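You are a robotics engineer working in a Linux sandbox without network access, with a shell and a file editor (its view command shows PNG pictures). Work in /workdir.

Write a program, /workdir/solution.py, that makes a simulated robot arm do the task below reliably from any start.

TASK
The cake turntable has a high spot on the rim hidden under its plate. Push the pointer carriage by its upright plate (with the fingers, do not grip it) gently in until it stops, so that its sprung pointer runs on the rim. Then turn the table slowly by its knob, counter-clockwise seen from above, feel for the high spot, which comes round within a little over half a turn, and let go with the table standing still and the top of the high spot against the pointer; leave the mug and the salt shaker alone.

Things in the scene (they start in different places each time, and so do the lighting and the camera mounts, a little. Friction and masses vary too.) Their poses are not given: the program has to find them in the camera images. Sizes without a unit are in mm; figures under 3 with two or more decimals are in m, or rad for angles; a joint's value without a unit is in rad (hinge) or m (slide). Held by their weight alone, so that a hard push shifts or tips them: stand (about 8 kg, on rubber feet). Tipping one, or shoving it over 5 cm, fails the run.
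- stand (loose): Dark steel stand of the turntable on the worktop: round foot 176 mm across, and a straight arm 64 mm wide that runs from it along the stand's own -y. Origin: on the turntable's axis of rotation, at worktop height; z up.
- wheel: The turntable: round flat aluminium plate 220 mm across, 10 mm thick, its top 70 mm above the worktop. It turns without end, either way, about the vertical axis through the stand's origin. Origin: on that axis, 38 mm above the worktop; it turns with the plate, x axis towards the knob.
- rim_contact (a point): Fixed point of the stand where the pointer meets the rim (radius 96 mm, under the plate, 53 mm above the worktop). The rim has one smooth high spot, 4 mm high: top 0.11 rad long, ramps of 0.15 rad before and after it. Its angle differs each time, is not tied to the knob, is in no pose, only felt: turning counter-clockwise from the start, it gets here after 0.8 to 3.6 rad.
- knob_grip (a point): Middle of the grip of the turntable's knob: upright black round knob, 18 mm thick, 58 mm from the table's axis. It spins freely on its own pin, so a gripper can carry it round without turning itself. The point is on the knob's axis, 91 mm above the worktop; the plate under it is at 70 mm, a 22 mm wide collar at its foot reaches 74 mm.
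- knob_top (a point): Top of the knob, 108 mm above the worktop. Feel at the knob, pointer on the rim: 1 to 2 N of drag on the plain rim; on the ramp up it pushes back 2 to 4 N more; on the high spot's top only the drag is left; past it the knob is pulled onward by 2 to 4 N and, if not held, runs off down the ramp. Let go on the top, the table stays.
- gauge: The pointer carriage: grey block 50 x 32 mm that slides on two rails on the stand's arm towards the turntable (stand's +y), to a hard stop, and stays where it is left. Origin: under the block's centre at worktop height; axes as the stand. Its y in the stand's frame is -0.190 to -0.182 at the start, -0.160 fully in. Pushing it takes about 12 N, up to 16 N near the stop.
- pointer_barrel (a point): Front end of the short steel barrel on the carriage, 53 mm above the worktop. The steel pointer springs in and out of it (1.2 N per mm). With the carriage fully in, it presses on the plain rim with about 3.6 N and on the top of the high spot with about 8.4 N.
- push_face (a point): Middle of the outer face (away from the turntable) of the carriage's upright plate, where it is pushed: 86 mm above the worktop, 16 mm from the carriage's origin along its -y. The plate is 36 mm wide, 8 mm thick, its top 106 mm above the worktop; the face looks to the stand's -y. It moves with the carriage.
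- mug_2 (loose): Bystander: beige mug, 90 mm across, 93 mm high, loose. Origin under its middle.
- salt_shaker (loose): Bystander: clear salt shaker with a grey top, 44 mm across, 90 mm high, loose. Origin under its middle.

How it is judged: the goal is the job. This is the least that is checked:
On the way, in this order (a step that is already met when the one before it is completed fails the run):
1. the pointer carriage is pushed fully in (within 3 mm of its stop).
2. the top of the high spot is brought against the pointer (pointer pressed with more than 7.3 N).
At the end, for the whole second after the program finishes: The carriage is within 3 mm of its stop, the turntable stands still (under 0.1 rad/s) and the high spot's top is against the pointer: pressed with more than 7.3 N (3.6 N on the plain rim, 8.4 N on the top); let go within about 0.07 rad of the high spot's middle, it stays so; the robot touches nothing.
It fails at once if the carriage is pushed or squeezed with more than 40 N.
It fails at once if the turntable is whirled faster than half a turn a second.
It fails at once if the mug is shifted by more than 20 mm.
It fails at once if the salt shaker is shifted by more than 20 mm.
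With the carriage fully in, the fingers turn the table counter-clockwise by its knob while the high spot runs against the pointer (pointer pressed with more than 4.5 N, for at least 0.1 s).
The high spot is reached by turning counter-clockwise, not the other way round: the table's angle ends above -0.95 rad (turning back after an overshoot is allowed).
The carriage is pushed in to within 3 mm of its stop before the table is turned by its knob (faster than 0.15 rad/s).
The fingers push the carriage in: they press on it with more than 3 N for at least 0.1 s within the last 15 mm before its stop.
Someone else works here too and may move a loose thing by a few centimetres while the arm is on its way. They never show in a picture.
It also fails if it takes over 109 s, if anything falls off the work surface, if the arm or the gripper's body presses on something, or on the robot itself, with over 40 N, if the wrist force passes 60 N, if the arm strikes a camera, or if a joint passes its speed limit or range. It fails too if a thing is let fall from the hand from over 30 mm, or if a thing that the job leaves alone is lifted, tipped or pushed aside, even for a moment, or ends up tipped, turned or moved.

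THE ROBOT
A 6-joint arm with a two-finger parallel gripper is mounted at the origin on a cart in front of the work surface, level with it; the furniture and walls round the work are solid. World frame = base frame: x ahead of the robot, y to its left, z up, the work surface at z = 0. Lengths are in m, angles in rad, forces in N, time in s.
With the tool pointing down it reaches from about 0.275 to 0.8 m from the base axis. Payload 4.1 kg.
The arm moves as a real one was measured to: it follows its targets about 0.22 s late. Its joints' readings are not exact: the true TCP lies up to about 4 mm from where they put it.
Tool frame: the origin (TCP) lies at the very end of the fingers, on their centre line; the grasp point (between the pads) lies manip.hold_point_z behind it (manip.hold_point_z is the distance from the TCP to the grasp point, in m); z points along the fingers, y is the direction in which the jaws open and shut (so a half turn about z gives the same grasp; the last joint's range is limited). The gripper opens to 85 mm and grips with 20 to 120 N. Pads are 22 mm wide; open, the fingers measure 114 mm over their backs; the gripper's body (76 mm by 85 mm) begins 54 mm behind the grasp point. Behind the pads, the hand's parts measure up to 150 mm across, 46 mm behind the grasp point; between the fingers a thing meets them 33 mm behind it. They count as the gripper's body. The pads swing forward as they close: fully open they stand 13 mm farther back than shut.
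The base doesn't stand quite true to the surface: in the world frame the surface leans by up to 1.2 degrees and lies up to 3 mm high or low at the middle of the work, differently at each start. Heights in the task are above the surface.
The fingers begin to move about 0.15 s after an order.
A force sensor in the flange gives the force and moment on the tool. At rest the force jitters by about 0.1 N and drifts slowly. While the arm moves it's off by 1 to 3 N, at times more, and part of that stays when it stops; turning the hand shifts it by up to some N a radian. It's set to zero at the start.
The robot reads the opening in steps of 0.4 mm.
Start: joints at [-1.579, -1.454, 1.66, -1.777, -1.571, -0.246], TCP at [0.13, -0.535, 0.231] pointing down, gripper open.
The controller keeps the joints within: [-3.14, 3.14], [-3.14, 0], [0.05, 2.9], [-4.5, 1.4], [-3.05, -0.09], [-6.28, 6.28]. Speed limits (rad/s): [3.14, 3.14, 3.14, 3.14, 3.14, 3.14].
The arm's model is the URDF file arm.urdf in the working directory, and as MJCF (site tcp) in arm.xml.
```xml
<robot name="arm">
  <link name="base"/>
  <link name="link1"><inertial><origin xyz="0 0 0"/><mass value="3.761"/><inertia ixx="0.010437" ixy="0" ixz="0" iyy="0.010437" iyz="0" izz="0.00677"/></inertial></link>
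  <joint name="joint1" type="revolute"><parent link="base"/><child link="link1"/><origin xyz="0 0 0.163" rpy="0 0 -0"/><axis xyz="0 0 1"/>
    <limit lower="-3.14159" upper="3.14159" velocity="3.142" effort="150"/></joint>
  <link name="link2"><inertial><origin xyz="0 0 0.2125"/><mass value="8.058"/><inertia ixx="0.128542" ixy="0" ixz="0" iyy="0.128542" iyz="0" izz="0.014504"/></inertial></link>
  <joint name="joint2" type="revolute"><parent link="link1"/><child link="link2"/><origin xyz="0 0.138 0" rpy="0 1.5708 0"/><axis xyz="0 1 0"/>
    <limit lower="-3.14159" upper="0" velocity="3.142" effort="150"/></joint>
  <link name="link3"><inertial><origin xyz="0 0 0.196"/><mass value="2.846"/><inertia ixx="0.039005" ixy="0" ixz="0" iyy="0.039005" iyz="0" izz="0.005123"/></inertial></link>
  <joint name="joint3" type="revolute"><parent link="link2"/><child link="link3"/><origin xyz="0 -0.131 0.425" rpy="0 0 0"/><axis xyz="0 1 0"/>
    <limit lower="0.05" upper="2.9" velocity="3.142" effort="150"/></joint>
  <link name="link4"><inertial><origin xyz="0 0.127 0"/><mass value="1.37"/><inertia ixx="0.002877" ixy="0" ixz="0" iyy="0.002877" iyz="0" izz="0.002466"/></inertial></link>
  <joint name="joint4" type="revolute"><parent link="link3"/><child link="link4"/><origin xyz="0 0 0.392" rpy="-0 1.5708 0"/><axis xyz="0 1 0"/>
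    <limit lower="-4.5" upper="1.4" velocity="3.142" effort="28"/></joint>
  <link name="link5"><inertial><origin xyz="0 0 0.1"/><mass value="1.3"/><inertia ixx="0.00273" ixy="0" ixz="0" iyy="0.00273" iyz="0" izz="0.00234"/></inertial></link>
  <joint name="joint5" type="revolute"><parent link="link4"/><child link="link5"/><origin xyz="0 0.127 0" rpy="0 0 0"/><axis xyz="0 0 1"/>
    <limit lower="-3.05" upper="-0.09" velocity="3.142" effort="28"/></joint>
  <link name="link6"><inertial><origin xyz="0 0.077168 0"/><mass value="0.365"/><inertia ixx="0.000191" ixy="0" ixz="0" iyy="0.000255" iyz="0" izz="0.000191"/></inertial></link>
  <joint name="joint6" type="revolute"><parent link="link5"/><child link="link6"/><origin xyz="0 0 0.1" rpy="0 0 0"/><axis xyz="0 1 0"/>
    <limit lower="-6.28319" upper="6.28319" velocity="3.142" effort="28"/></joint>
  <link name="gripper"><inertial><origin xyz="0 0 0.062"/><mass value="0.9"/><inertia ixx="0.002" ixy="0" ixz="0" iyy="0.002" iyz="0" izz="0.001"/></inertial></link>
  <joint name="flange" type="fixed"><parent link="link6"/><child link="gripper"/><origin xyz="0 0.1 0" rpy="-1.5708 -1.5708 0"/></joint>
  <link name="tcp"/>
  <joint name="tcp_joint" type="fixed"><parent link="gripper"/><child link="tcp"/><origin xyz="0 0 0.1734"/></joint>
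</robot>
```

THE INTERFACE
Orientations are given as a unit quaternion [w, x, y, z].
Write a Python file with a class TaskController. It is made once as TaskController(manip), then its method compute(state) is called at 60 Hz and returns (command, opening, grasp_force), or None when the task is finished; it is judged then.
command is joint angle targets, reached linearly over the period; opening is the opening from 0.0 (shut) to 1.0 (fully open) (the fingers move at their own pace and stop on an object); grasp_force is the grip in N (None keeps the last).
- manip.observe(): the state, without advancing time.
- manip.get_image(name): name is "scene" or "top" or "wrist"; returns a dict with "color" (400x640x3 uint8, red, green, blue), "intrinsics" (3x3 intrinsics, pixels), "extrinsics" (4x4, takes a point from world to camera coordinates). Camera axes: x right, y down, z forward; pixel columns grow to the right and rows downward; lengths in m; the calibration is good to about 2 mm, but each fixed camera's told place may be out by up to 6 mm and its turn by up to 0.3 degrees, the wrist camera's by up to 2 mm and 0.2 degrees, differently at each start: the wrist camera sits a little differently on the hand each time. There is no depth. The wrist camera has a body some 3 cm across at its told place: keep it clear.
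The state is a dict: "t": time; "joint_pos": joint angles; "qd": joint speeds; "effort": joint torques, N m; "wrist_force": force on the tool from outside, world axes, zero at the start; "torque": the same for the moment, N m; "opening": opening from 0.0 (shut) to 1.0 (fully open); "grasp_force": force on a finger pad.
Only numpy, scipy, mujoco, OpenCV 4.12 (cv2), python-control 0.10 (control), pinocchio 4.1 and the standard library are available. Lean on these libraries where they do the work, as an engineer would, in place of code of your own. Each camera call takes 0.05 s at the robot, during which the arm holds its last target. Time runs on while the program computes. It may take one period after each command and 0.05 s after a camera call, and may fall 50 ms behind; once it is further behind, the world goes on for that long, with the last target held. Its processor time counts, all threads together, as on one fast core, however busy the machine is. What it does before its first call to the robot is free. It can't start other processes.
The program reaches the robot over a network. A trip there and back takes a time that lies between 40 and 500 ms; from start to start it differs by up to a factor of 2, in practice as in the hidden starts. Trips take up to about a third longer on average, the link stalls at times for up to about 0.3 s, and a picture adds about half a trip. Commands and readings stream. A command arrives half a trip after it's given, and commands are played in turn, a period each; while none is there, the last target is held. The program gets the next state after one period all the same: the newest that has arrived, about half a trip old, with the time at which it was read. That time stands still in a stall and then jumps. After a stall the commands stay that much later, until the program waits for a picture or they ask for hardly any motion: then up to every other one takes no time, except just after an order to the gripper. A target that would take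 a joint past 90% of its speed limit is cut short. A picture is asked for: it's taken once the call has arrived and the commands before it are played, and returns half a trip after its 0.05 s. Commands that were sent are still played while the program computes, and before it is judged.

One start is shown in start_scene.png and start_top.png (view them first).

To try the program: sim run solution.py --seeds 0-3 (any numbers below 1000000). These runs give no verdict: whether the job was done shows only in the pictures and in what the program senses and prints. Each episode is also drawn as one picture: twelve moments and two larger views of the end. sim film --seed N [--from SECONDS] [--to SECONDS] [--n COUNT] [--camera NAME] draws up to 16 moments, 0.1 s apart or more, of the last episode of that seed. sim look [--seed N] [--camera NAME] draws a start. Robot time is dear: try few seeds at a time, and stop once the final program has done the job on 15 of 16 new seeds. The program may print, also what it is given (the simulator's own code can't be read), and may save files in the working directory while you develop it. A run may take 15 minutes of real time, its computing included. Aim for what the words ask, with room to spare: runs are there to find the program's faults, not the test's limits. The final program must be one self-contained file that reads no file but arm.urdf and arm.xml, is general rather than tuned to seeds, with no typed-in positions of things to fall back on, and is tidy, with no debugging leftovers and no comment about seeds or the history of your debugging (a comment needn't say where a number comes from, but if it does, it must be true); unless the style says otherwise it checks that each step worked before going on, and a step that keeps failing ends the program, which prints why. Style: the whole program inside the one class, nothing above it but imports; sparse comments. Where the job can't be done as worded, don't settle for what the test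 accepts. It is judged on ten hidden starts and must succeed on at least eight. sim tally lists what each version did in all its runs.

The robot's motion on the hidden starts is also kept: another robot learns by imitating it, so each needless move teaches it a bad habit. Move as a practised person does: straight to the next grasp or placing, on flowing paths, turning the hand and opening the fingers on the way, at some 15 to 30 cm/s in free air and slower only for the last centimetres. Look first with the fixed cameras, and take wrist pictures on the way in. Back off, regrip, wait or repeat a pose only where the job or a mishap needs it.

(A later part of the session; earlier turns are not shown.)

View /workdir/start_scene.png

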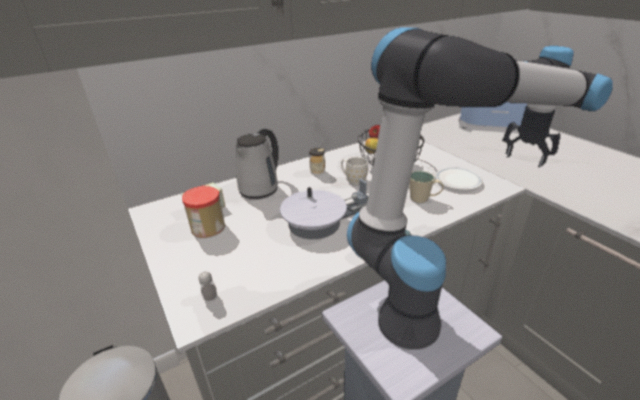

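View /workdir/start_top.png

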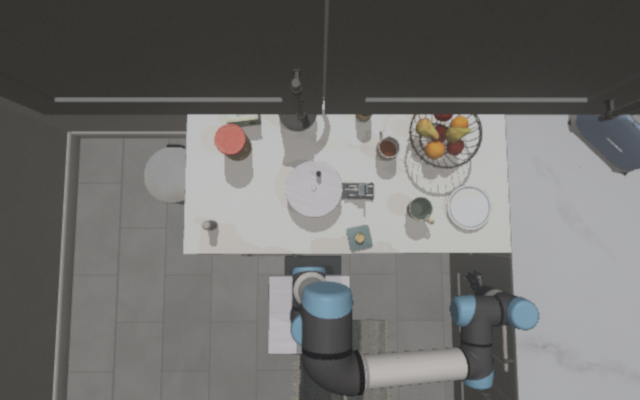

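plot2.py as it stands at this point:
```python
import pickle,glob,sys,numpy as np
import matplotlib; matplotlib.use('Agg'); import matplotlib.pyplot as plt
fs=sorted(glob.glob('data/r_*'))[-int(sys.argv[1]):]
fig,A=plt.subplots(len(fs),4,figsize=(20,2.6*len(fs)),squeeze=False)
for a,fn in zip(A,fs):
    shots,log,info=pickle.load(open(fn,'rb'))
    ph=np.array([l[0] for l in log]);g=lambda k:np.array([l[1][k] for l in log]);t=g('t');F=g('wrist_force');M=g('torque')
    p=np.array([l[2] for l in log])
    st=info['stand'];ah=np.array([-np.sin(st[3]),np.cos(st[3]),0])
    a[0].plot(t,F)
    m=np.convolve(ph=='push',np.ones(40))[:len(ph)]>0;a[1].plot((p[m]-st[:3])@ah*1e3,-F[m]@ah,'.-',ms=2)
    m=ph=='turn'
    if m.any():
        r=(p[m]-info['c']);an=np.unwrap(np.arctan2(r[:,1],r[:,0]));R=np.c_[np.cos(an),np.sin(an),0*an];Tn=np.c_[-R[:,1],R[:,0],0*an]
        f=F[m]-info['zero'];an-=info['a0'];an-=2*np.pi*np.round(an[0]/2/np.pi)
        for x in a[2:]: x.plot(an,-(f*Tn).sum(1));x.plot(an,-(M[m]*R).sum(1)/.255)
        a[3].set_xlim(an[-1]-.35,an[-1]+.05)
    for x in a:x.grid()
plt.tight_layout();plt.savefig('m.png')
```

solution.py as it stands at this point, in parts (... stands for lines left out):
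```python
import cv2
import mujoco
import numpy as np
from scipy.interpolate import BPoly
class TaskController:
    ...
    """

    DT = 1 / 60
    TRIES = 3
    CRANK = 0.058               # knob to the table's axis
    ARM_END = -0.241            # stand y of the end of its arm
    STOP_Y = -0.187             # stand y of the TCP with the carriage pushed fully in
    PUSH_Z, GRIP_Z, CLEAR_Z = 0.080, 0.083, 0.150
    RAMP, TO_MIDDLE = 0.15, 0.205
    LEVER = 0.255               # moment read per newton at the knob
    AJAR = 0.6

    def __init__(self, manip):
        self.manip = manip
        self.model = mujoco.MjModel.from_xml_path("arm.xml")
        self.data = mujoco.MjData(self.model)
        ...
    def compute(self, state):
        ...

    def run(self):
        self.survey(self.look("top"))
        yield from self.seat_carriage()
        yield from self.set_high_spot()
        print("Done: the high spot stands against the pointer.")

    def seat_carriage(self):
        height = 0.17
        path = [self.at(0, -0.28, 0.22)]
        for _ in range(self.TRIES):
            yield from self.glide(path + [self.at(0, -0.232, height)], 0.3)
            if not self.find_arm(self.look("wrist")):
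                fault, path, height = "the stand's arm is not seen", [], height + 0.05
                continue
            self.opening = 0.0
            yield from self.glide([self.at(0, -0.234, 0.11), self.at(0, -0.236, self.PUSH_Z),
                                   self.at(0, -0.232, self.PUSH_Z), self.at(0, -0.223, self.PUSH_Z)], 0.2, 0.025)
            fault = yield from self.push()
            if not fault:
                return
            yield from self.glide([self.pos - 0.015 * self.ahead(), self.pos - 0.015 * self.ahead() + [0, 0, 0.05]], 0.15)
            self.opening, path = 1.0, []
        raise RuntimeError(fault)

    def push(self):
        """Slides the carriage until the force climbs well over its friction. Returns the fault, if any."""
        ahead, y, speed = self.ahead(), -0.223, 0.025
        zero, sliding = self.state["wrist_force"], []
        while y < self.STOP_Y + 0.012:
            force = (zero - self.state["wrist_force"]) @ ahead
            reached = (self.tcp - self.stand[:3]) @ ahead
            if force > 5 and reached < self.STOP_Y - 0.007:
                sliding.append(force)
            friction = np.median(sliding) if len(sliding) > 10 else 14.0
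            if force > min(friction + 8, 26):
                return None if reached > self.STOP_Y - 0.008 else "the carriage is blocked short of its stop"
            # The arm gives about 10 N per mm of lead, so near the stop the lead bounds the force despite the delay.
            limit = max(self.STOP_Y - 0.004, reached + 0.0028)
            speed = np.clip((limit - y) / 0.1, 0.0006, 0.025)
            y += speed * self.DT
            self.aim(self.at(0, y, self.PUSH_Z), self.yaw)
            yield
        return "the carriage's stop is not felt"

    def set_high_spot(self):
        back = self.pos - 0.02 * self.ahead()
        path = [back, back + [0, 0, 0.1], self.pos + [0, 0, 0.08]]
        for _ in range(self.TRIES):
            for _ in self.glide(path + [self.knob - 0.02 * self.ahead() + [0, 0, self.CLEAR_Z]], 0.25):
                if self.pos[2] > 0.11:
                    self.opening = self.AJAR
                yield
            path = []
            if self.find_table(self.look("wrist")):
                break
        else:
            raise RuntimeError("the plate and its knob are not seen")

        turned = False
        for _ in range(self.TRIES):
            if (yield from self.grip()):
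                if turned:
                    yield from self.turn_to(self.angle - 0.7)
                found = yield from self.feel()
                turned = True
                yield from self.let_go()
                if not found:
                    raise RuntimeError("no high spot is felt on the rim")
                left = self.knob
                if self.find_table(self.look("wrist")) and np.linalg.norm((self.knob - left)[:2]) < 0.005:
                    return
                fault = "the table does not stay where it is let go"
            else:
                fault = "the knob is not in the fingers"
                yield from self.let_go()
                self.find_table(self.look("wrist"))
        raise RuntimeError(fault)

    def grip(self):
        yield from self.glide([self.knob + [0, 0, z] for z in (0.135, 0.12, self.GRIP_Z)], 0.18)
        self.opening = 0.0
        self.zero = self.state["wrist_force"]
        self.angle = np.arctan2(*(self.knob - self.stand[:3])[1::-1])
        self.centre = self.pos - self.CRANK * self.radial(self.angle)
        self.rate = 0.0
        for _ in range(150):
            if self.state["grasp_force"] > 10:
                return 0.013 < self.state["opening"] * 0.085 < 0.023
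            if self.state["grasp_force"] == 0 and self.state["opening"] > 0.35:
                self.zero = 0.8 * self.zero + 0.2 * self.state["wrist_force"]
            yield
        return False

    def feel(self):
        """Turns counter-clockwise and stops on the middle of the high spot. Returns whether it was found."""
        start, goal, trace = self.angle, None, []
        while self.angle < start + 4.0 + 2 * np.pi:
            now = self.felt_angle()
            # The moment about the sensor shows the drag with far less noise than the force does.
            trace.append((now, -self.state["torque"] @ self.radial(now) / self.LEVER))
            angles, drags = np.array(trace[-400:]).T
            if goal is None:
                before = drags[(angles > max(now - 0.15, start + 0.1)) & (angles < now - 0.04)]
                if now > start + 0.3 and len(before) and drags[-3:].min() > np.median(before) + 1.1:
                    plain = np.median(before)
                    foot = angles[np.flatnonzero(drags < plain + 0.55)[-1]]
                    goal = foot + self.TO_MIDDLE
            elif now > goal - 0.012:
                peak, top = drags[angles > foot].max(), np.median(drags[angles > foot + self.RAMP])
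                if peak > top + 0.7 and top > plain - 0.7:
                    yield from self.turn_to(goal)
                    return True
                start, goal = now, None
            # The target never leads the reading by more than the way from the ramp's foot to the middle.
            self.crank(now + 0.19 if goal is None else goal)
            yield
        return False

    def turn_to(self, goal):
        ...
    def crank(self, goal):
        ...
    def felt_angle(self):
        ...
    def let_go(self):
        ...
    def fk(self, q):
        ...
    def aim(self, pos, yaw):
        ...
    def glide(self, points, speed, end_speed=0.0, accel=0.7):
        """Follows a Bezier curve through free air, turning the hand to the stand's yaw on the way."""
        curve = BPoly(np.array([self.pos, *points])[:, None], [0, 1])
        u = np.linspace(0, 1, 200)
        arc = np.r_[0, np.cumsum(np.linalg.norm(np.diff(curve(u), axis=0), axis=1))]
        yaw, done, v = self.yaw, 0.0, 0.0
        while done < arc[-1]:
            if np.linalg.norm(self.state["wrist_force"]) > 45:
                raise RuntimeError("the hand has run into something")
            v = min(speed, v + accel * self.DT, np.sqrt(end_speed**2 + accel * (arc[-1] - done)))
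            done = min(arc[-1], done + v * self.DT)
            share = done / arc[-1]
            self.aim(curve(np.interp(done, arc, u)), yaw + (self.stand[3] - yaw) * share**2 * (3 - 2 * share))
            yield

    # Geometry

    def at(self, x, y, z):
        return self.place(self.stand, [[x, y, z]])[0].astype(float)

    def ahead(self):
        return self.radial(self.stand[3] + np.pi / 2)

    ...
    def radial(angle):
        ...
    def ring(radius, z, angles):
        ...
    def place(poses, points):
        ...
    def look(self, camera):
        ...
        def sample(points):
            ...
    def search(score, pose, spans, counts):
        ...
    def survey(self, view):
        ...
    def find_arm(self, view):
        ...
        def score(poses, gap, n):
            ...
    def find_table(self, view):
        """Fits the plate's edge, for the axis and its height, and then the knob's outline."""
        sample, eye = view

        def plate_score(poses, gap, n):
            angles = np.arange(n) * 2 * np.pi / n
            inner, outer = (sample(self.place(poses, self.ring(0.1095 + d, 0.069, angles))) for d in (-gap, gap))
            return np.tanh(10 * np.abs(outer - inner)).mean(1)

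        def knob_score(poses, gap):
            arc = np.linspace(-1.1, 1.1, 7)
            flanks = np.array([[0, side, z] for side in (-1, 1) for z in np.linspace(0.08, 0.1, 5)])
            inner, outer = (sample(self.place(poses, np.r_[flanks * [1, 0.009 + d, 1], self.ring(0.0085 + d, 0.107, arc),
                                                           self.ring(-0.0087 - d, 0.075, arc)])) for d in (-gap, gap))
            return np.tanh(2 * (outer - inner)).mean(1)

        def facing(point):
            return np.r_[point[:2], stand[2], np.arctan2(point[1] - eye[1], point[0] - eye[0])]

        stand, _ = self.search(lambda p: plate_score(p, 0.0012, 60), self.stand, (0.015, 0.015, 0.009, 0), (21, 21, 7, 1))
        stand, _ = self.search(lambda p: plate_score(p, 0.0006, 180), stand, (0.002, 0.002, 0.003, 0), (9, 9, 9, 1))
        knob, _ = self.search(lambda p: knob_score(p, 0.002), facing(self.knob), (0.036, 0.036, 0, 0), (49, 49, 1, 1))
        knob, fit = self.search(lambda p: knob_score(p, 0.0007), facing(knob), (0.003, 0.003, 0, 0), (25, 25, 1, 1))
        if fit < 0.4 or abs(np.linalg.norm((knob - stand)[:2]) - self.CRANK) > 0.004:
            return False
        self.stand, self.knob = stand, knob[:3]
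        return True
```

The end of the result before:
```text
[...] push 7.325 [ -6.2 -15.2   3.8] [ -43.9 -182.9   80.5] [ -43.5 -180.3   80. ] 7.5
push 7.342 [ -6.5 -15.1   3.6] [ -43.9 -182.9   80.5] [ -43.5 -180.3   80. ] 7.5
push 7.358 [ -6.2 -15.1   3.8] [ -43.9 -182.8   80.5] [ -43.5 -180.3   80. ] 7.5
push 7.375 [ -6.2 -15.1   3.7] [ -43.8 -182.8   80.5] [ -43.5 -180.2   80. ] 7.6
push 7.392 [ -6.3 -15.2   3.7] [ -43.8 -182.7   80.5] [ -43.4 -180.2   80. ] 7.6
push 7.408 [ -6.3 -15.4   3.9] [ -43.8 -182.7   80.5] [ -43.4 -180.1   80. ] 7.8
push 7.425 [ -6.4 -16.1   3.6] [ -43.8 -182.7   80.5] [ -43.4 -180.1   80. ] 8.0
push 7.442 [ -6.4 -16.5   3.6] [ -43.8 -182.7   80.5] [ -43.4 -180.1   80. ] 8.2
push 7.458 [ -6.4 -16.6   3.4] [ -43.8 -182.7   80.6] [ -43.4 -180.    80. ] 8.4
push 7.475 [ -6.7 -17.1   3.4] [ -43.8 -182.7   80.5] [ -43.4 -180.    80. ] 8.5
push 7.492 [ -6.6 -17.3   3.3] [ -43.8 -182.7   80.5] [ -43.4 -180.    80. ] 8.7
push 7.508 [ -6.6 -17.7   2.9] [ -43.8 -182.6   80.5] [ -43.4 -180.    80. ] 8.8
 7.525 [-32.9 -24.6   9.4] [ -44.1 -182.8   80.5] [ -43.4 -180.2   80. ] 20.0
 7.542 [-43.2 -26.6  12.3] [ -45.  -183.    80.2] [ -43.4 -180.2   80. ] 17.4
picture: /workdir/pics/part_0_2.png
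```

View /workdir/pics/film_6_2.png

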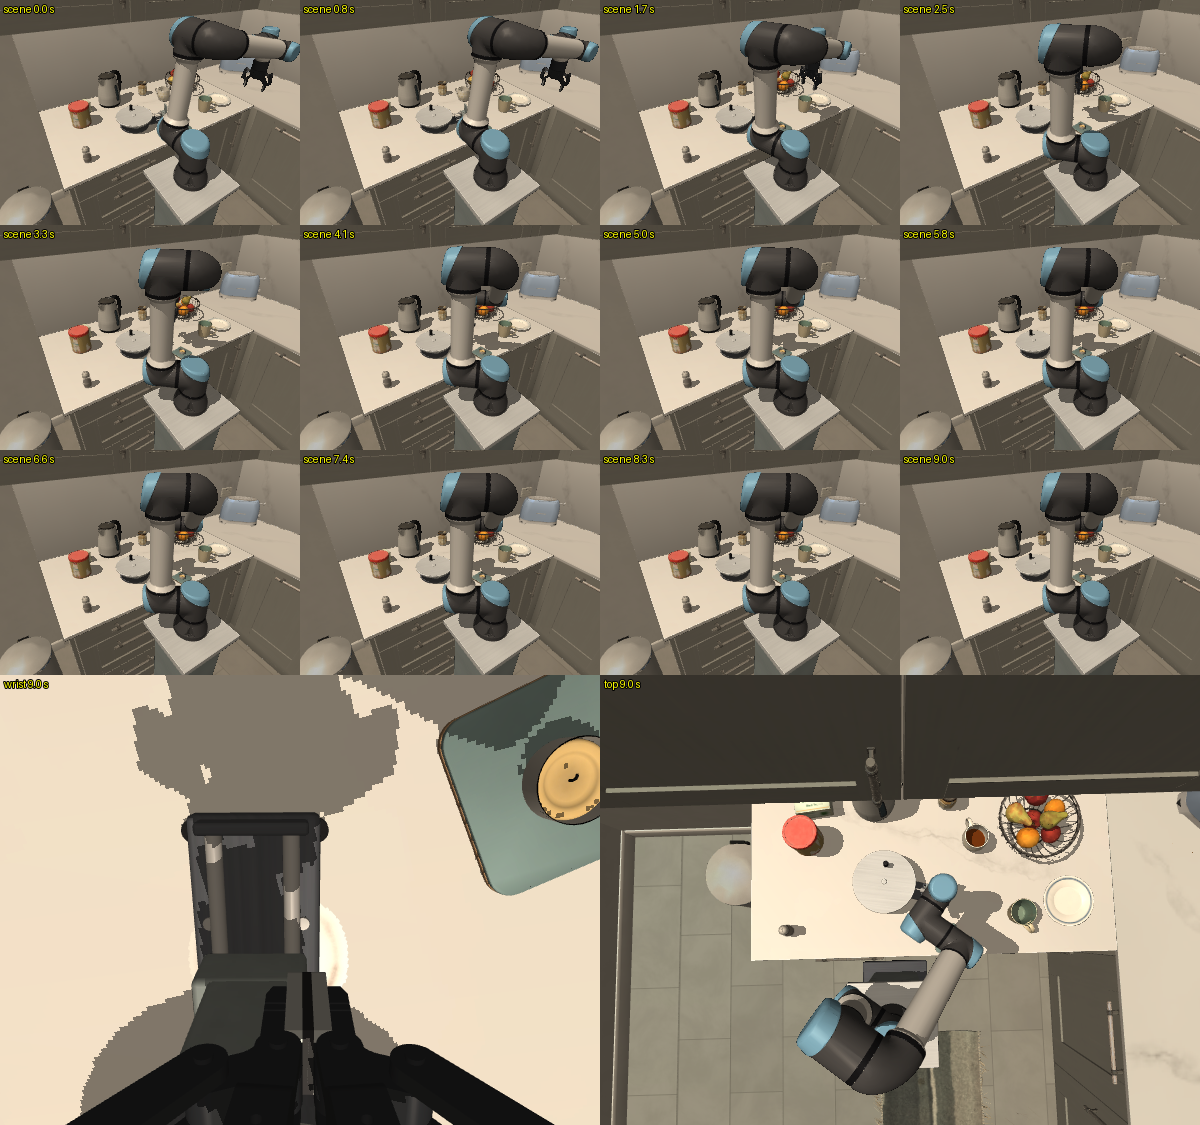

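```bash
cd /workdir; python - <<'E'
s=open('solution.py').read()
a=s.index('    def seat_carriage'); b=s.index('    def feel(self)')
s=s[:a]+'''    def seat_carriage(self):
        height = 0.17
        path = [self.at(0, -0.28, 0.22)]
        for _ in range(self.TRIES):
            yield from self.glide(path + [self.at(0, -0.232, height)], 0.3)
            if not self.find_arm(self.look("wrist")):
                fault, path, height = "the stand's arm is not seen", [], height + 0.05
                continue
            self.opening = 0.0
            yield from self.glide([self.at(0, -0.234, 0.11), self.at(0, -0.236, self.PUSH_Z),
                                   self.at(0, -0.232, self.PUSH_Z), self.at(0, -0.223, self.PUSH_Z)], 0.2, 0.025)
            fault = yield from self.push()
            if not fault:
                return
            self.opening, back = 1.0, self.pos - 0.03 * self.ahead()
            path = [back, back]
        raise RuntimeError(fault)

    def push(self):
        """Slides the carriage until the force climbs well over its friction. Returns the fault, if any."""
        ahead, across = self.ahead(), self.radial(self.stand[3])
        y, brisk_until = -0.223, self.STOP_Y - 0.004
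        zero, sliding, touched = self.state["wrist_force"], [], False
        while y < self.STOP_Y + 0.012:
            load = zero - self.state["wrist_force"]
            force, reached = load @ ahead, (self.tcp - self.stand[:3]) @ ahead
            if abs(load @ across) > 15 or (touched and force < 3):
                return "the fingers do not stay on the carriage"
            if force > 8 and not touched:
                touched, brisk_until = True, min(brisk_until, reached + 0.022)
            if touched and y < brisk_until + 0.001:
                sliding.append(force)
            friction = np.median(sliding) if len(sliding) > 10 else 14.0
            if force > min(friction + 8, 26):
                return None if reached > self.STOP_Y - 0.008 else "the carriage is blocked short of its stop"
            # The arm gives about 10 N per mm of lead, so near the stop the lead bounds the force despite the delay.
            limit = max(brisk_until, reached + 0.0028)
            y += np.clip((limit - y) / 0.1, 0.0006, 0.025) * self.DT
            self.aim(self.at(0, y, self.PUSH_Z), self.yaw)
            yield
        return "the carriage's stop is not felt"

    def set_high_spot(self):
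        back = self.pos - 0.02 * self.ahead()
        path, turned = [back, back + [0, 0, 0.1], self.pos + [0, 0, 0.08]], False
        for _ in self.glide(path + [self.over_knob()], 0.25):
            if self.pos[2] > 0.11:
                self.opening = 1.0
            yield
        yield from self.locate_knob()
        for _ in range(self.TRIES):
            if not (yield from self.grip()):
                fault = "the knob is not held squarely"
                yield from self.let_go()
                yield from self.locate_knob()
                continue
            if turned:
                yield from self.turn_to(self.angle - 0.7)
            turned = True
            found = yield from self.feel()
            yield from self.let_go()
            if not found:
                raise RuntimeError("no high spot is felt on the rim")
            left = self.knob - self.stand[:3]
            yield from self.locate_knob()
            if np.linalg.norm(self.knob - self.stand[:3] - left) < 0.006:
                return
            fault = "the table does not stay where it is let go"
        raise RuntimeError(fault)

    def over_knob(self):
        return self.knob - 0.02 * self.ahead() + [0, 0, self.CLEAR_Z]

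    def locate_knob(self):
        for attempt in range(self.TRIES):
            if attempt:
                yield from self.glide([self.over_knob() + [0, 0, 0.02 * attempt]], 0.2)
            if self.find_table(self.look("wrist")):
                return
        raise RuntimeError("the plate and its knob are not seen")

    def grip(self):
        yield from self.glide([self.knob + [0, 0, z] for z in (0.135, 0.12, self.GRIP_Z)], 0.18)
        self.opening = 0.0
        self.zero = self.state["wrist_force"]
        self.angle = np.arctan2(*(self.knob - self.stand[:3])[1::-1])
        self.centre = self.pos - self.CRANK * self.radial(self.angle)
        self.rate = 0.0
        for _ in range(150):
            gap = self.state["opening"] * 0.085
            if gap < 0.013 or np.linalg.norm(self.state["wrist_force"] - self.zero) > 30:
                break
            if gap < 0.022 and self.state["grasp_force"] > 10:
                return True
            if gap > 0.03 and self.state["grasp_force"] == 0:
                self.zero = 0.8 * self.zero + 0.2 * self.state["wrist_force"]
            yield
        return False

'''+s[b:]
s=s.replace('''            if np.linalg.norm(self.state["wrist_force"]) > 45:
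                raise RuntimeError("the hand has run into something")
''','''            if done > 0.03 and np.linalg.norm(self.state["wrist_force"]) > 45:
                raise RuntimeError("the hand has run into something")
''')
a=s.index('        stand, _ = self.search(lambda p: plate_score(p, 0.0012'); b=s.index('        knob, _ = self.search(lambda p: knob_score(p, 0.002)')
s=s[:a]+'''        stand, _ = self.search(lambda p: plate_score(p, 0.002, 48), self.stand, (0.05, 0.05, 0.005, 0), (41, 41, 3, 1))
        stand, _ = self.search(lambda p: plate_score(p, 0.0012, 90), stand, (0.006, 0.006, 0.006, 0), (9, 9, 7, 1))
        stand, fit = self.search(lambda p: plate_score(p, 0.0006, 180), stand, (0.002, 0.002, 0.002, 0), (9, 9, 7, 1))
        if fit < 0.2:
            return False
        self.stand, self.knob = stand, self.knob + (stand - self.stand)[:3]
'''+s[b:]
s=s.replace("        self.stand, self.knob = stand, knob[:3]\n","        self.knob = knob[:3]\n")
open('solution.py','w').write(s)
E
cat solution.py wrap.txt > dev.py; sim run dev.py --seeds 2-2;  sim run dev.py --seeds 4-6; python plot2.py 4
```

View /workdir/m.png

```text
seed 2: ran (10.47 s)
  peaks (forces smoothed over 0.04 s; joint_speed as a share of its limit): {'wrist_N': 43.8, 'joint_speed': 0.34}; upsets: ['stand was moved 19 mm at 8.6 s']
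  printed:
    arm True t=2.4 [ 0.4798  0.0234  0.     -0.2366] shift [-5.8  0.5  0.  25. ] r=58.0 [0.86, 0.89, 0.75]
    push the fingers do not stay on the carriage stop -188.0 took 5.0
    Giving up: the hand has run into something
    data/r_1799216037647678764.pkl
seed 2 drawn, picture: /workdir/pics/film_7_2.png
1 run
seed 4: ran (22.39 s)
  peaks (forces smoothed over 0.04 s; joint_speed as a share of its limit): {'wrist_N': 25.07, 'joint_speed': 0.33}
  printed:
    arm True t=2.4 [ 0.5019  0.052   0.     -0.2516] shift [ 5.4 -1.2  0.  10. ] r=58.0 [0.89, 0.88, 0.78]
    push None stop -185.0 took 4.4
    table True t=9.5 [ 0.5024  0.052   0.0023 -0.2516] shift [0.5 0.  2.3 0. ] r=58.2 [0.52, 0.52, 0.51, 0.94, 0.75]
       knob shift [ 0.5 -1.5  2.3]
    feel True turned 2.310 centre [ 0.2 -1.2  0.3]
    table True t=20.7 [ 0.5029  0.052   0.002  -0.2516] shift [ 0.5 -0.  -0.3  0. ] r=57.9 [0.3, 0.3, 0.28, 0.94, 0.76]
       knob shift [ 0.7  0.  -0.3]
    Done: the high spot stands against the pointer.
    data/r_1799216125781899899.pkl
seed 5: ran (24.39 s)
  peaks (forces smoothed over 0.04 s; joint_speed as a share of its limit): {'wrist_N': 23.57, 'joint_speed': 0.3}
  printed:
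    arm True t=2.5 [ 0.4976  0.0909  0.     -0.1316] shift [-1.  -3.8  0.  10. ] r=58.0 [0.93, 0.92, 0.77]
    push None stop -184.7 took 4.6
    table True t=9.6 [ 0.4971  0.0909  0.0023 -0.1316] shift [-0.5  0.   2.3  0. ] r=58.3 [0.58, 0.6, 0.56, 0.98, 0.71]
       knob shift [1.3 2.  2.3]
    feel True turned 2.856 centre [ 0.7 -0.8  1.2]
    table True t=22.7 [ 0.4976  0.0919  0.0023 -0.1316] shift [0.5 1.  0.  0. ] r=57.2 [0.39, 0.43, 0.41, 1.0, 0.8]
       knob shift [ 0.3 -0.3  0. ]
    Done: the high spot stands against the pointer.
    data/r_1799216129464162286.pkl
seed 6: ran (19.84 s)
  peaks (forces smoothed over 0.04 s; joint_speed as a share of its limit): {'wrist_N': 26.03, 'joint_speed': 0.28}
  printed:
    arm True t=2.4 [ 0.489   0.0291  0.     -0.0716] shift [-1.7  1.5  0.  10. ] r=58.0 [0.92, 0.92, 0.84]
    push None stop -186.5 took 3.9
    table True t=9.2 [ 0.4905  0.0276  0.005  -0.0716] shift [ 1.5 -1.5  5.   0. ] r=58.0 [0.53, 0.58, 0.54, 0.99, 0.79]
       knob shift [0.5 1.  5. ]
    feel True turned 1.454 centre [ 0.5 -0.5  0.7]
    table True t=18.1 [ 0.49    0.0281  0.0053 -0.0716] shift [-0.5  0.5  0.3  0. ] r=57.4 [0.29, 0.36, 0.35, 0.99, 0.83]
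       knob shift [0.  0.  0.3]
    Done: the high spot stands against the pointer.
    data/r_1799216117023769529.pkl
seed 4 drawn, picture: /workdir/pics/film_10_4.png
seed 5 drawn, picture: /workdir/pics/film_10_5.png
seed 6 drawn, picture: /workdir/pics/film_10_6.png
3 run
```

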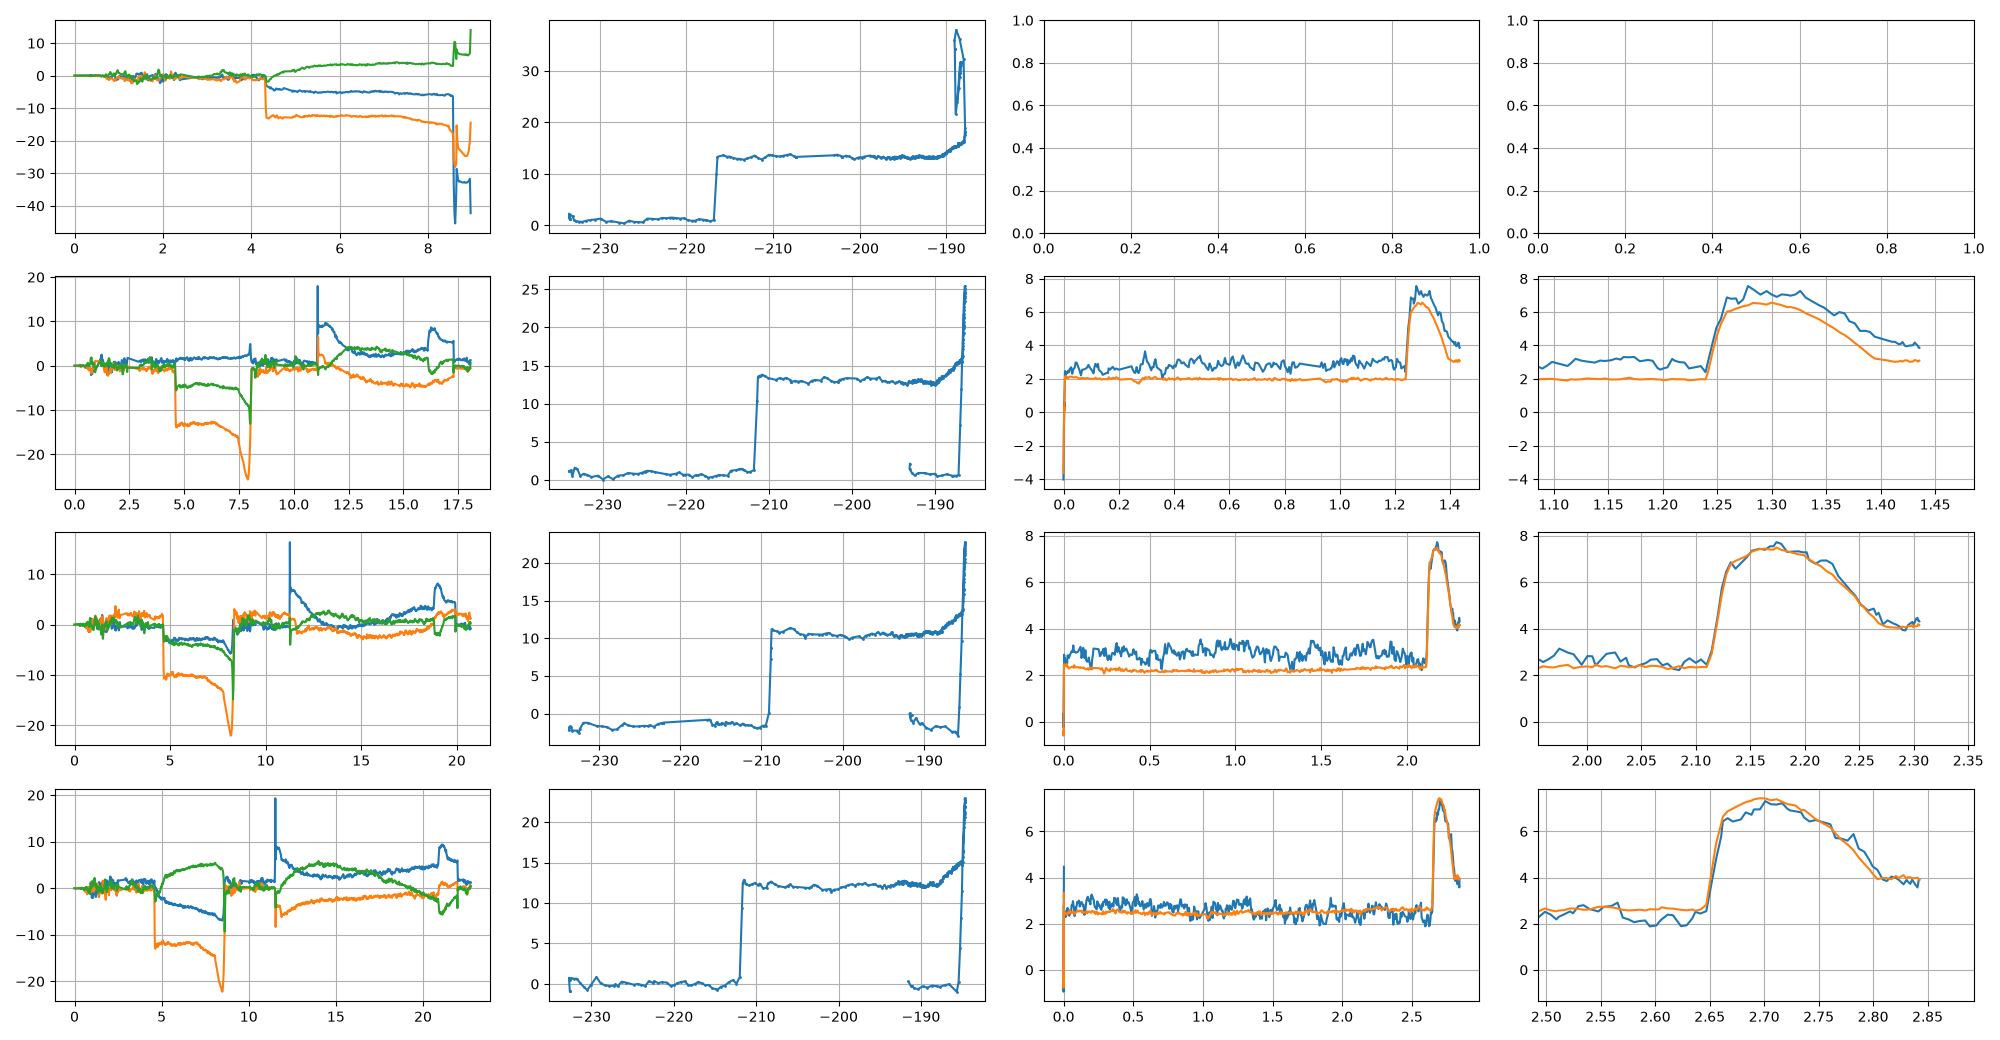

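```bash
cd /workdir; python - <<'E'
s=open('solution.py').read()
a=s.index('    def seat_carriage'); b=s.index('        yield from self.locate_knob()\n        for _ in range')
s=s[:a]+'''    def seat_carriage(self):
        height = 0.17
        path = [self.at(0, -0.28, 0.22)]
        for _ in range(self.TRIES):
            yield from self.reach(path + [self.at(0, -0.232, height)], 0.3)
            if not self.find_arm(self.look("wrist")):
                fault, path, height = "the stand's arm is not seen", [], height + 0.05
                continue
            self.opening = 0.0
            yield from self.glide([self.at(0, -0.234, 0.11), self.at(0, -0.236, self.PUSH_Z),
                                   self.at(0, -0.232, self.PUSH_Z), self.at(0, -0.223, self.PUSH_Z)], 0.2, 0.025)
            fault = yield from self.push()
            if not fault:
                return
            path = 2 * [self.pos - 0.03 * self.ahead()]
        raise RuntimeError(fault)

    def push(self):
        """Slides the carriage until the force climbs well over its friction. Returns the fault, if any."""
        ahead, across = self.ahead(), self.radial(self.stand[3])
        y, brisk_until = -0.223, self.STOP_Y - 0.004
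        zero, contact, forces, friction = self.state["torque"], None, [], None
        while y < self.STOP_Y + 0.012:
            load = self.load(zero)
            force, reached = load @ ahead, (self.tcp - self.stand[:3]) @ ahead
            if abs(load @ across) > 15 or (contact is not None and force < 3):
                return "the fingers do not stay on the carriage"
            if force > 7 and contact is None:
                contact, brisk_until = reached, min(brisk_until, reached + 0.022)
            if contact is not None and reached > contact + 0.003:
                forces.append(force)
                friction = min(np.median(forces[-9:]), friction or np.inf)
            if force > min((friction or 14) + 8, 26):
                return None if reached > self.STOP_Y - 0.008 else "the carriage is blocked short of its stop"
            # The arm gives about 10 N per mm of lead, so near the stop the lead bounds the force despite the delay.
            # The pointer's spring is felt 3 mm before the stop; until then there is room for more lead.
            room = np.clip(0.002 - (force - friction) / 1200, 0, 0.002) if friction else 0
            limit = max(brisk_until, reached + 0.0027 + room)
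            y += np.clip((limit - y) / 0.1, 0.0006, 0.025) * self.DT
            self.aim(self.at(0, y, self.PUSH_Z), self.yaw)
            yield
        return "the carriage's stop is not felt"

    def set_high_spot(self):
        back, turned = self.pos - 0.02 * self.ahead(), False
        yield from self.reach([back, back + [0, 0, 0.1], self.pos + [0, 0, 0.08], self.over_knob()], 0.25)
'''+s[b:]
s=s.replace('''            # The moment about the sensor shows the drag with far less noise than the force does.
            trace.append((now, -self.state["torque"] @ self.radial(now) / self.LEVER))
''','''            trace.append((now, self.load(0) @ self.radial(now + np.pi / 2)))
''')
s=s.replace('''    # Motion
''','''    def load(self, zero):
        """Level force of the fingers on a thing, from the wrist's moment, which is far less noisy than its force."""
        return np.cross(self.state["torque"] - zero, [0, 0, 1]) / self.LEVER

    # Motion
''')
s=s.replace("LEVER = 0.255               # moment read per newton at the knob","LEVER = 0.25                # wrist moment per newton on the pads")
s=s.replace("PUSH_Z, GRIP_Z, CLEAR_Z = 0.080,","PUSH_Z, GRIP_Z, CLEAR_Z = 0.077,")
s=s.replace("        yaw, done, v = self.yaw, 0.0, 0.0\n","        start, yaw, done, v = self.pos, self.yaw, 0.0, 0.0\n")
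s=s.replace("if done > 0.03 and np","if np.linalg.norm(self.tcp - start) > 0.02 and np")
s=s.replace('''    # Geometry
''','''    def reach(self, points, speed):
        """Glides, and opens the fingers once they are clear of the carriage."""
        for _ in self.glide(points, speed):
            if self.pos[2] > 0.12:
                self.opening = 1.0
            yield

    # Geometry
''')
open('solution.py','w').write(s)
import numpy as np
print(np.cross([-2.742,1.166,0],[0,0,1])/.25)
E
cat solution.py wrap.txt > dev.py; sim run dev.py --seeds 2-2;  sim run dev.py --seeds 7-9; python plot2.py 4
```

View /workdir/m.png

```text
[ 4.664 10.968 -0.   ]
seed 2: ran (25.52 s)
  peaks (forces smoothed over 0.04 s; joint_speed as a share of its limit): {'wrist_N': 32.34, 'joint_speed': 0.34}; upsets: ['stand was moved 19 mm at 6.6 s']
  printed:
    arm True t=2.4 [ 0.4798  0.0234  0.     -0.2366] shift [-5.8  0.5  0.  25. ] r=58.0 [0.86, 0.89, 0.75]
    push the fingers do not stay on the carriage stop -189.2 took 3.1
    arm True t=7.6 [ 0.4994  0.0141  0.     -0.2466] shift [ 19.5  -9.3   0.  -10. ] r=58.0 [0.71, 0.69, 0.62]
    push None stop -187.6 took 3.5
    table True t=13.8 [ 0.4989  0.0151  0.002  -0.2466] shift [-0.5  1.   2.   0. ] r=58.0 [0.72, 0.65, 0.63, 0.97, 0.75]
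       knob shift [0.3 5.  2. ]
    feel True turned 1.688 centre [-0.1 -0.9  0.5]
    table True t=23.7 [ 0.4989  0.0141  0.002  -0.2466] shift [ 0. -1.  0.  0.] r=57.7 [0.55, 0.51, 0.42, 0.98, 0.83]
       knob shift [-0.8 -1.3  0. ]
    Done: the high spot stands against the pointer.
    data/r_1799216263701956893.pkl
seed 2 drawn, picture: /workdir/pics/film_11_2.png
1 run
seed 7: ran (21.42 s)
  peaks (forces smoothed over 0.04 s; joint_speed as a share of its limit): {'wrist_N': 25.69, 'joint_speed': 0.3}
  printed:
    arm True t=2.6 [ 0.4912  0.1063  0.     -0.1566] shift [ -4.3  -2.4   0.  -15. ] r=58.0 [0.93, 0.91, 0.81]
    push None stop -187.6 took 3.6
    table True t=9.0 [ 0.4927  0.1048  0.0063 -0.1566] shift [ 1.5 -1.5  6.3  0. ] r=57.4 [0.61, 0.64, 0.58, 0.99, 0.73]
       knob shift [3.  3.5 6.3]
    feel True turned 1.725 centre [-0.1 -0.1  0.7]
    table True t=19.7 [ 0.4932  0.1053  0.0067 -0.1566] shift [0.5 0.5 0.3 0. ] r=56.9 [0.53, 0.53, 0.53, 0.97, 0.74]
       knob shift [-0.3 -0.5  0.3]
    Done: the high spot stands against the pointer.
    data/r_1799216321861754296.pkl
seed 8: ran (21.31 s)
  peaks (forces smoothed over 0.04 s; joint_speed as a share of its limit): {'wrist_N': 26.01, 'joint_speed': 0.22}; upsets: ['stand was moved 16 mm at 8.1 s']
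  printed:
    arm True t=2.7 [0.4832 0.1189 0.     0.1784] shift [-0.6  5.6  0.  20. ] r=58.0 [0.94, 0.93, 0.83]
    push None stop -186.3 took 2.9
    table True t=8.5 [ 0.4932  0.1314 -0.0007  0.1784] shift [10.  12.5 -0.7  0. ] r=59.3 [0.49, 0.52, 0.45, 0.99, 0.86]
       knob shift [11.5 12.5 -0.7]
    feel True turned 2.011 centre [0.1 1.2 0.2]
    table False t=19.0 [ 0.4932  0.1314 -0.0007  0.1784] shift [0. 0. 0. 0.] r=58.0 [0.33, 0.25, 0.19]
       knob shift [0. 0. 0.]
    table True t=19.7 [ 0.4937  0.1319 -0.0013  0.1784] shift [ 0.5  0.5 -0.7  0. ] r=58.5 [0.32, 0.3, 0.29, 0.99, 0.89]
       knob shift [ 1.   2.3 -0.7]
    Done: the high spot stands against the pointer.
    data/r_1799216328740274393.pkl
seed 9: ran (17.62 s)
  peaks (forces smoothed over 0.04 s; joint_speed as a share of its limit): {'wrist_N': 29.61, 'joint_speed': 0.21}; upsets: ['stand was moved 22 mm at 8.0 s']
  printed:
    arm True t=2.6 [0.4983 0.0195 0.     0.1734] shift [-7.4 -5.2  0.  15. ] r=58.0 [0.85, 0.83, 0.67]
    push None stop -184.7 took 3.1
    table True t=8.4 [0.4813 0.009  0.0007 0.1734] shift [-17.  -10.5   0.7   0. ] r=58.4 [0.63, 0.63, 0.59, 0.89, 0.64]
       knob shift [-17.   -9.5   0.7]
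    feel True turned 1.225 centre [0.9 0.4 0.3]
    table True t=16.0 [ 4.813e-01  9.500e-03 -3.000e-04  1.734e-01] shift [ 0.   0.5 -1.   0. ] r=58.2 [0.32, 0.39, 0.35, 0.81, 0.65]
       knob shift [ 0.   0.8 -1. ]
    Done: the high spot stands against the pointer.
    data/r_1799216318174723004.pkl
seed 7 drawn, picture: /workdir/pics/film_14_7.png
seed 8 drawn, picture: /workdir/pics/film_14_8.png
seed 9 drawn, picture: /workdir/pics/film_14_9.png
3 run
```

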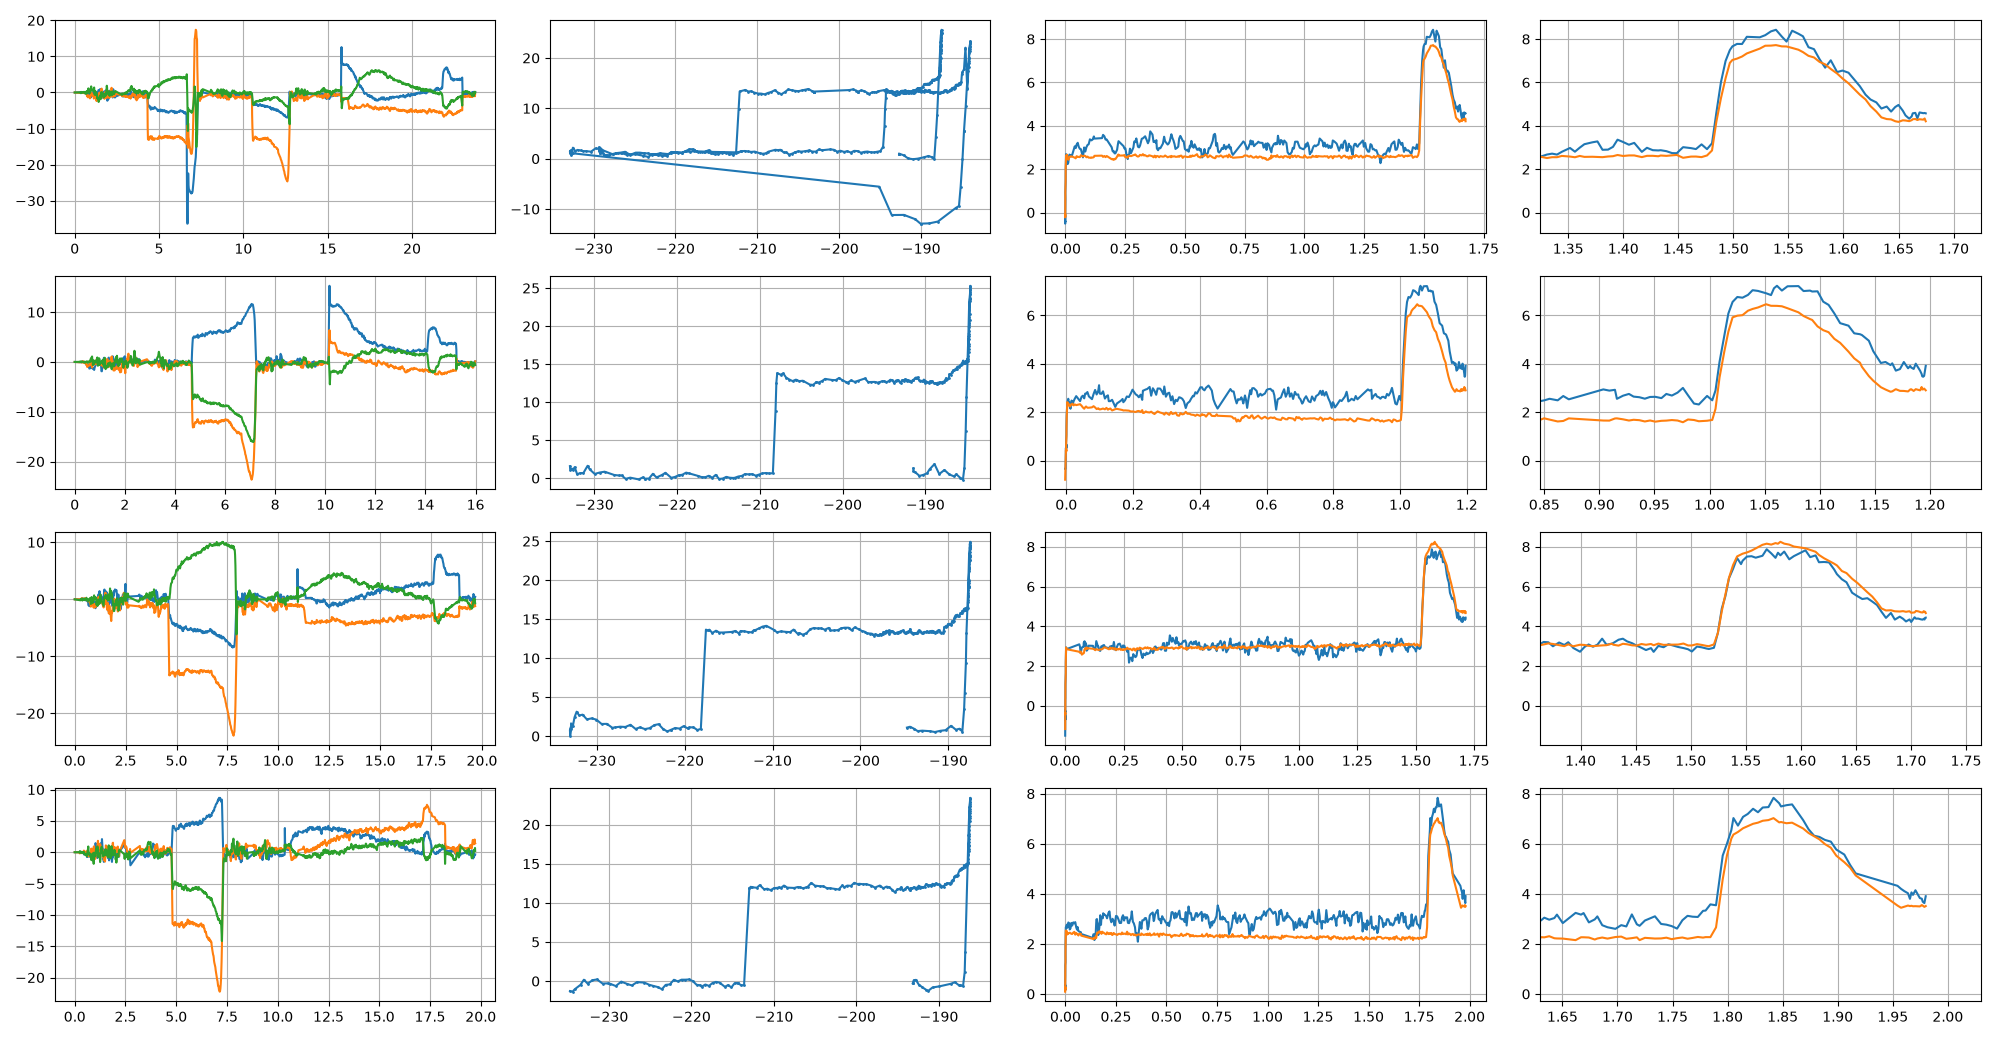

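```bash
cd /workdir; python - <<'E'
import pickle,numpy as np
np.set_printoptions(suppress=True,linewidth=200,precision=3)
for f,tu,st in (('1799215919140440746',2.6,[.4776,.0128,0,.04]),('1799216263701956893',6.6,[.4798,.0234,0,-.2366]),('1799216328740274393',8.1,[.4832,.1189,0,.1784]),('1799216318174723004',8.0,[.4983,.0195,0,.1734])):
    shots,log,info=pickle.load(open(f'data/r_{f}.pkl','rb'))
    t=np.array([l[1]['t'] for l in log]);p=np.array([l[2] for l in log])-st[:3]
    c,s=np.cos(st[3]),np.sin(st[3])
    for tt in (tu-.05,tu+.05):
        q=np.array([np.interp(tt,t,p[:,i]) for i in range(3)]);print(f[-4:],np.array([c*q[0]+s*q[1],-s*q[0]+c*q[1],q[2]]),np.linalg.norm(q).round(3))
import cv2
ims=[]
for f in ('1799216328740274393','1799216318174723004'):
    shots,log,info=pickle.load(open(f'data/r_{f}.pkl','rb'))
    ims.append(np.hstack([s['color'] for s in shots[1:4]]))
cv2.imwrite('m.png',np.vstack(ims)[...,::-1])
E
```

View /workdir/m.png

```text
0746 [-0.009 -0.248  0.18 ] 0.306
0746 [-0.005 -0.241  0.176] 0.298
6893 [ 0.    -0.19   0.078] 0.205
6893 [-0.    -0.189  0.077] 0.204
4393 [ 0.021 -0.119  0.153] 0.195
4393 [ 0.027 -0.095  0.154] 0.183
3004 [ 0.023 -0.12   0.153] 0.196
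3004 [ 0.03  -0.097  0.153] 0.184
```

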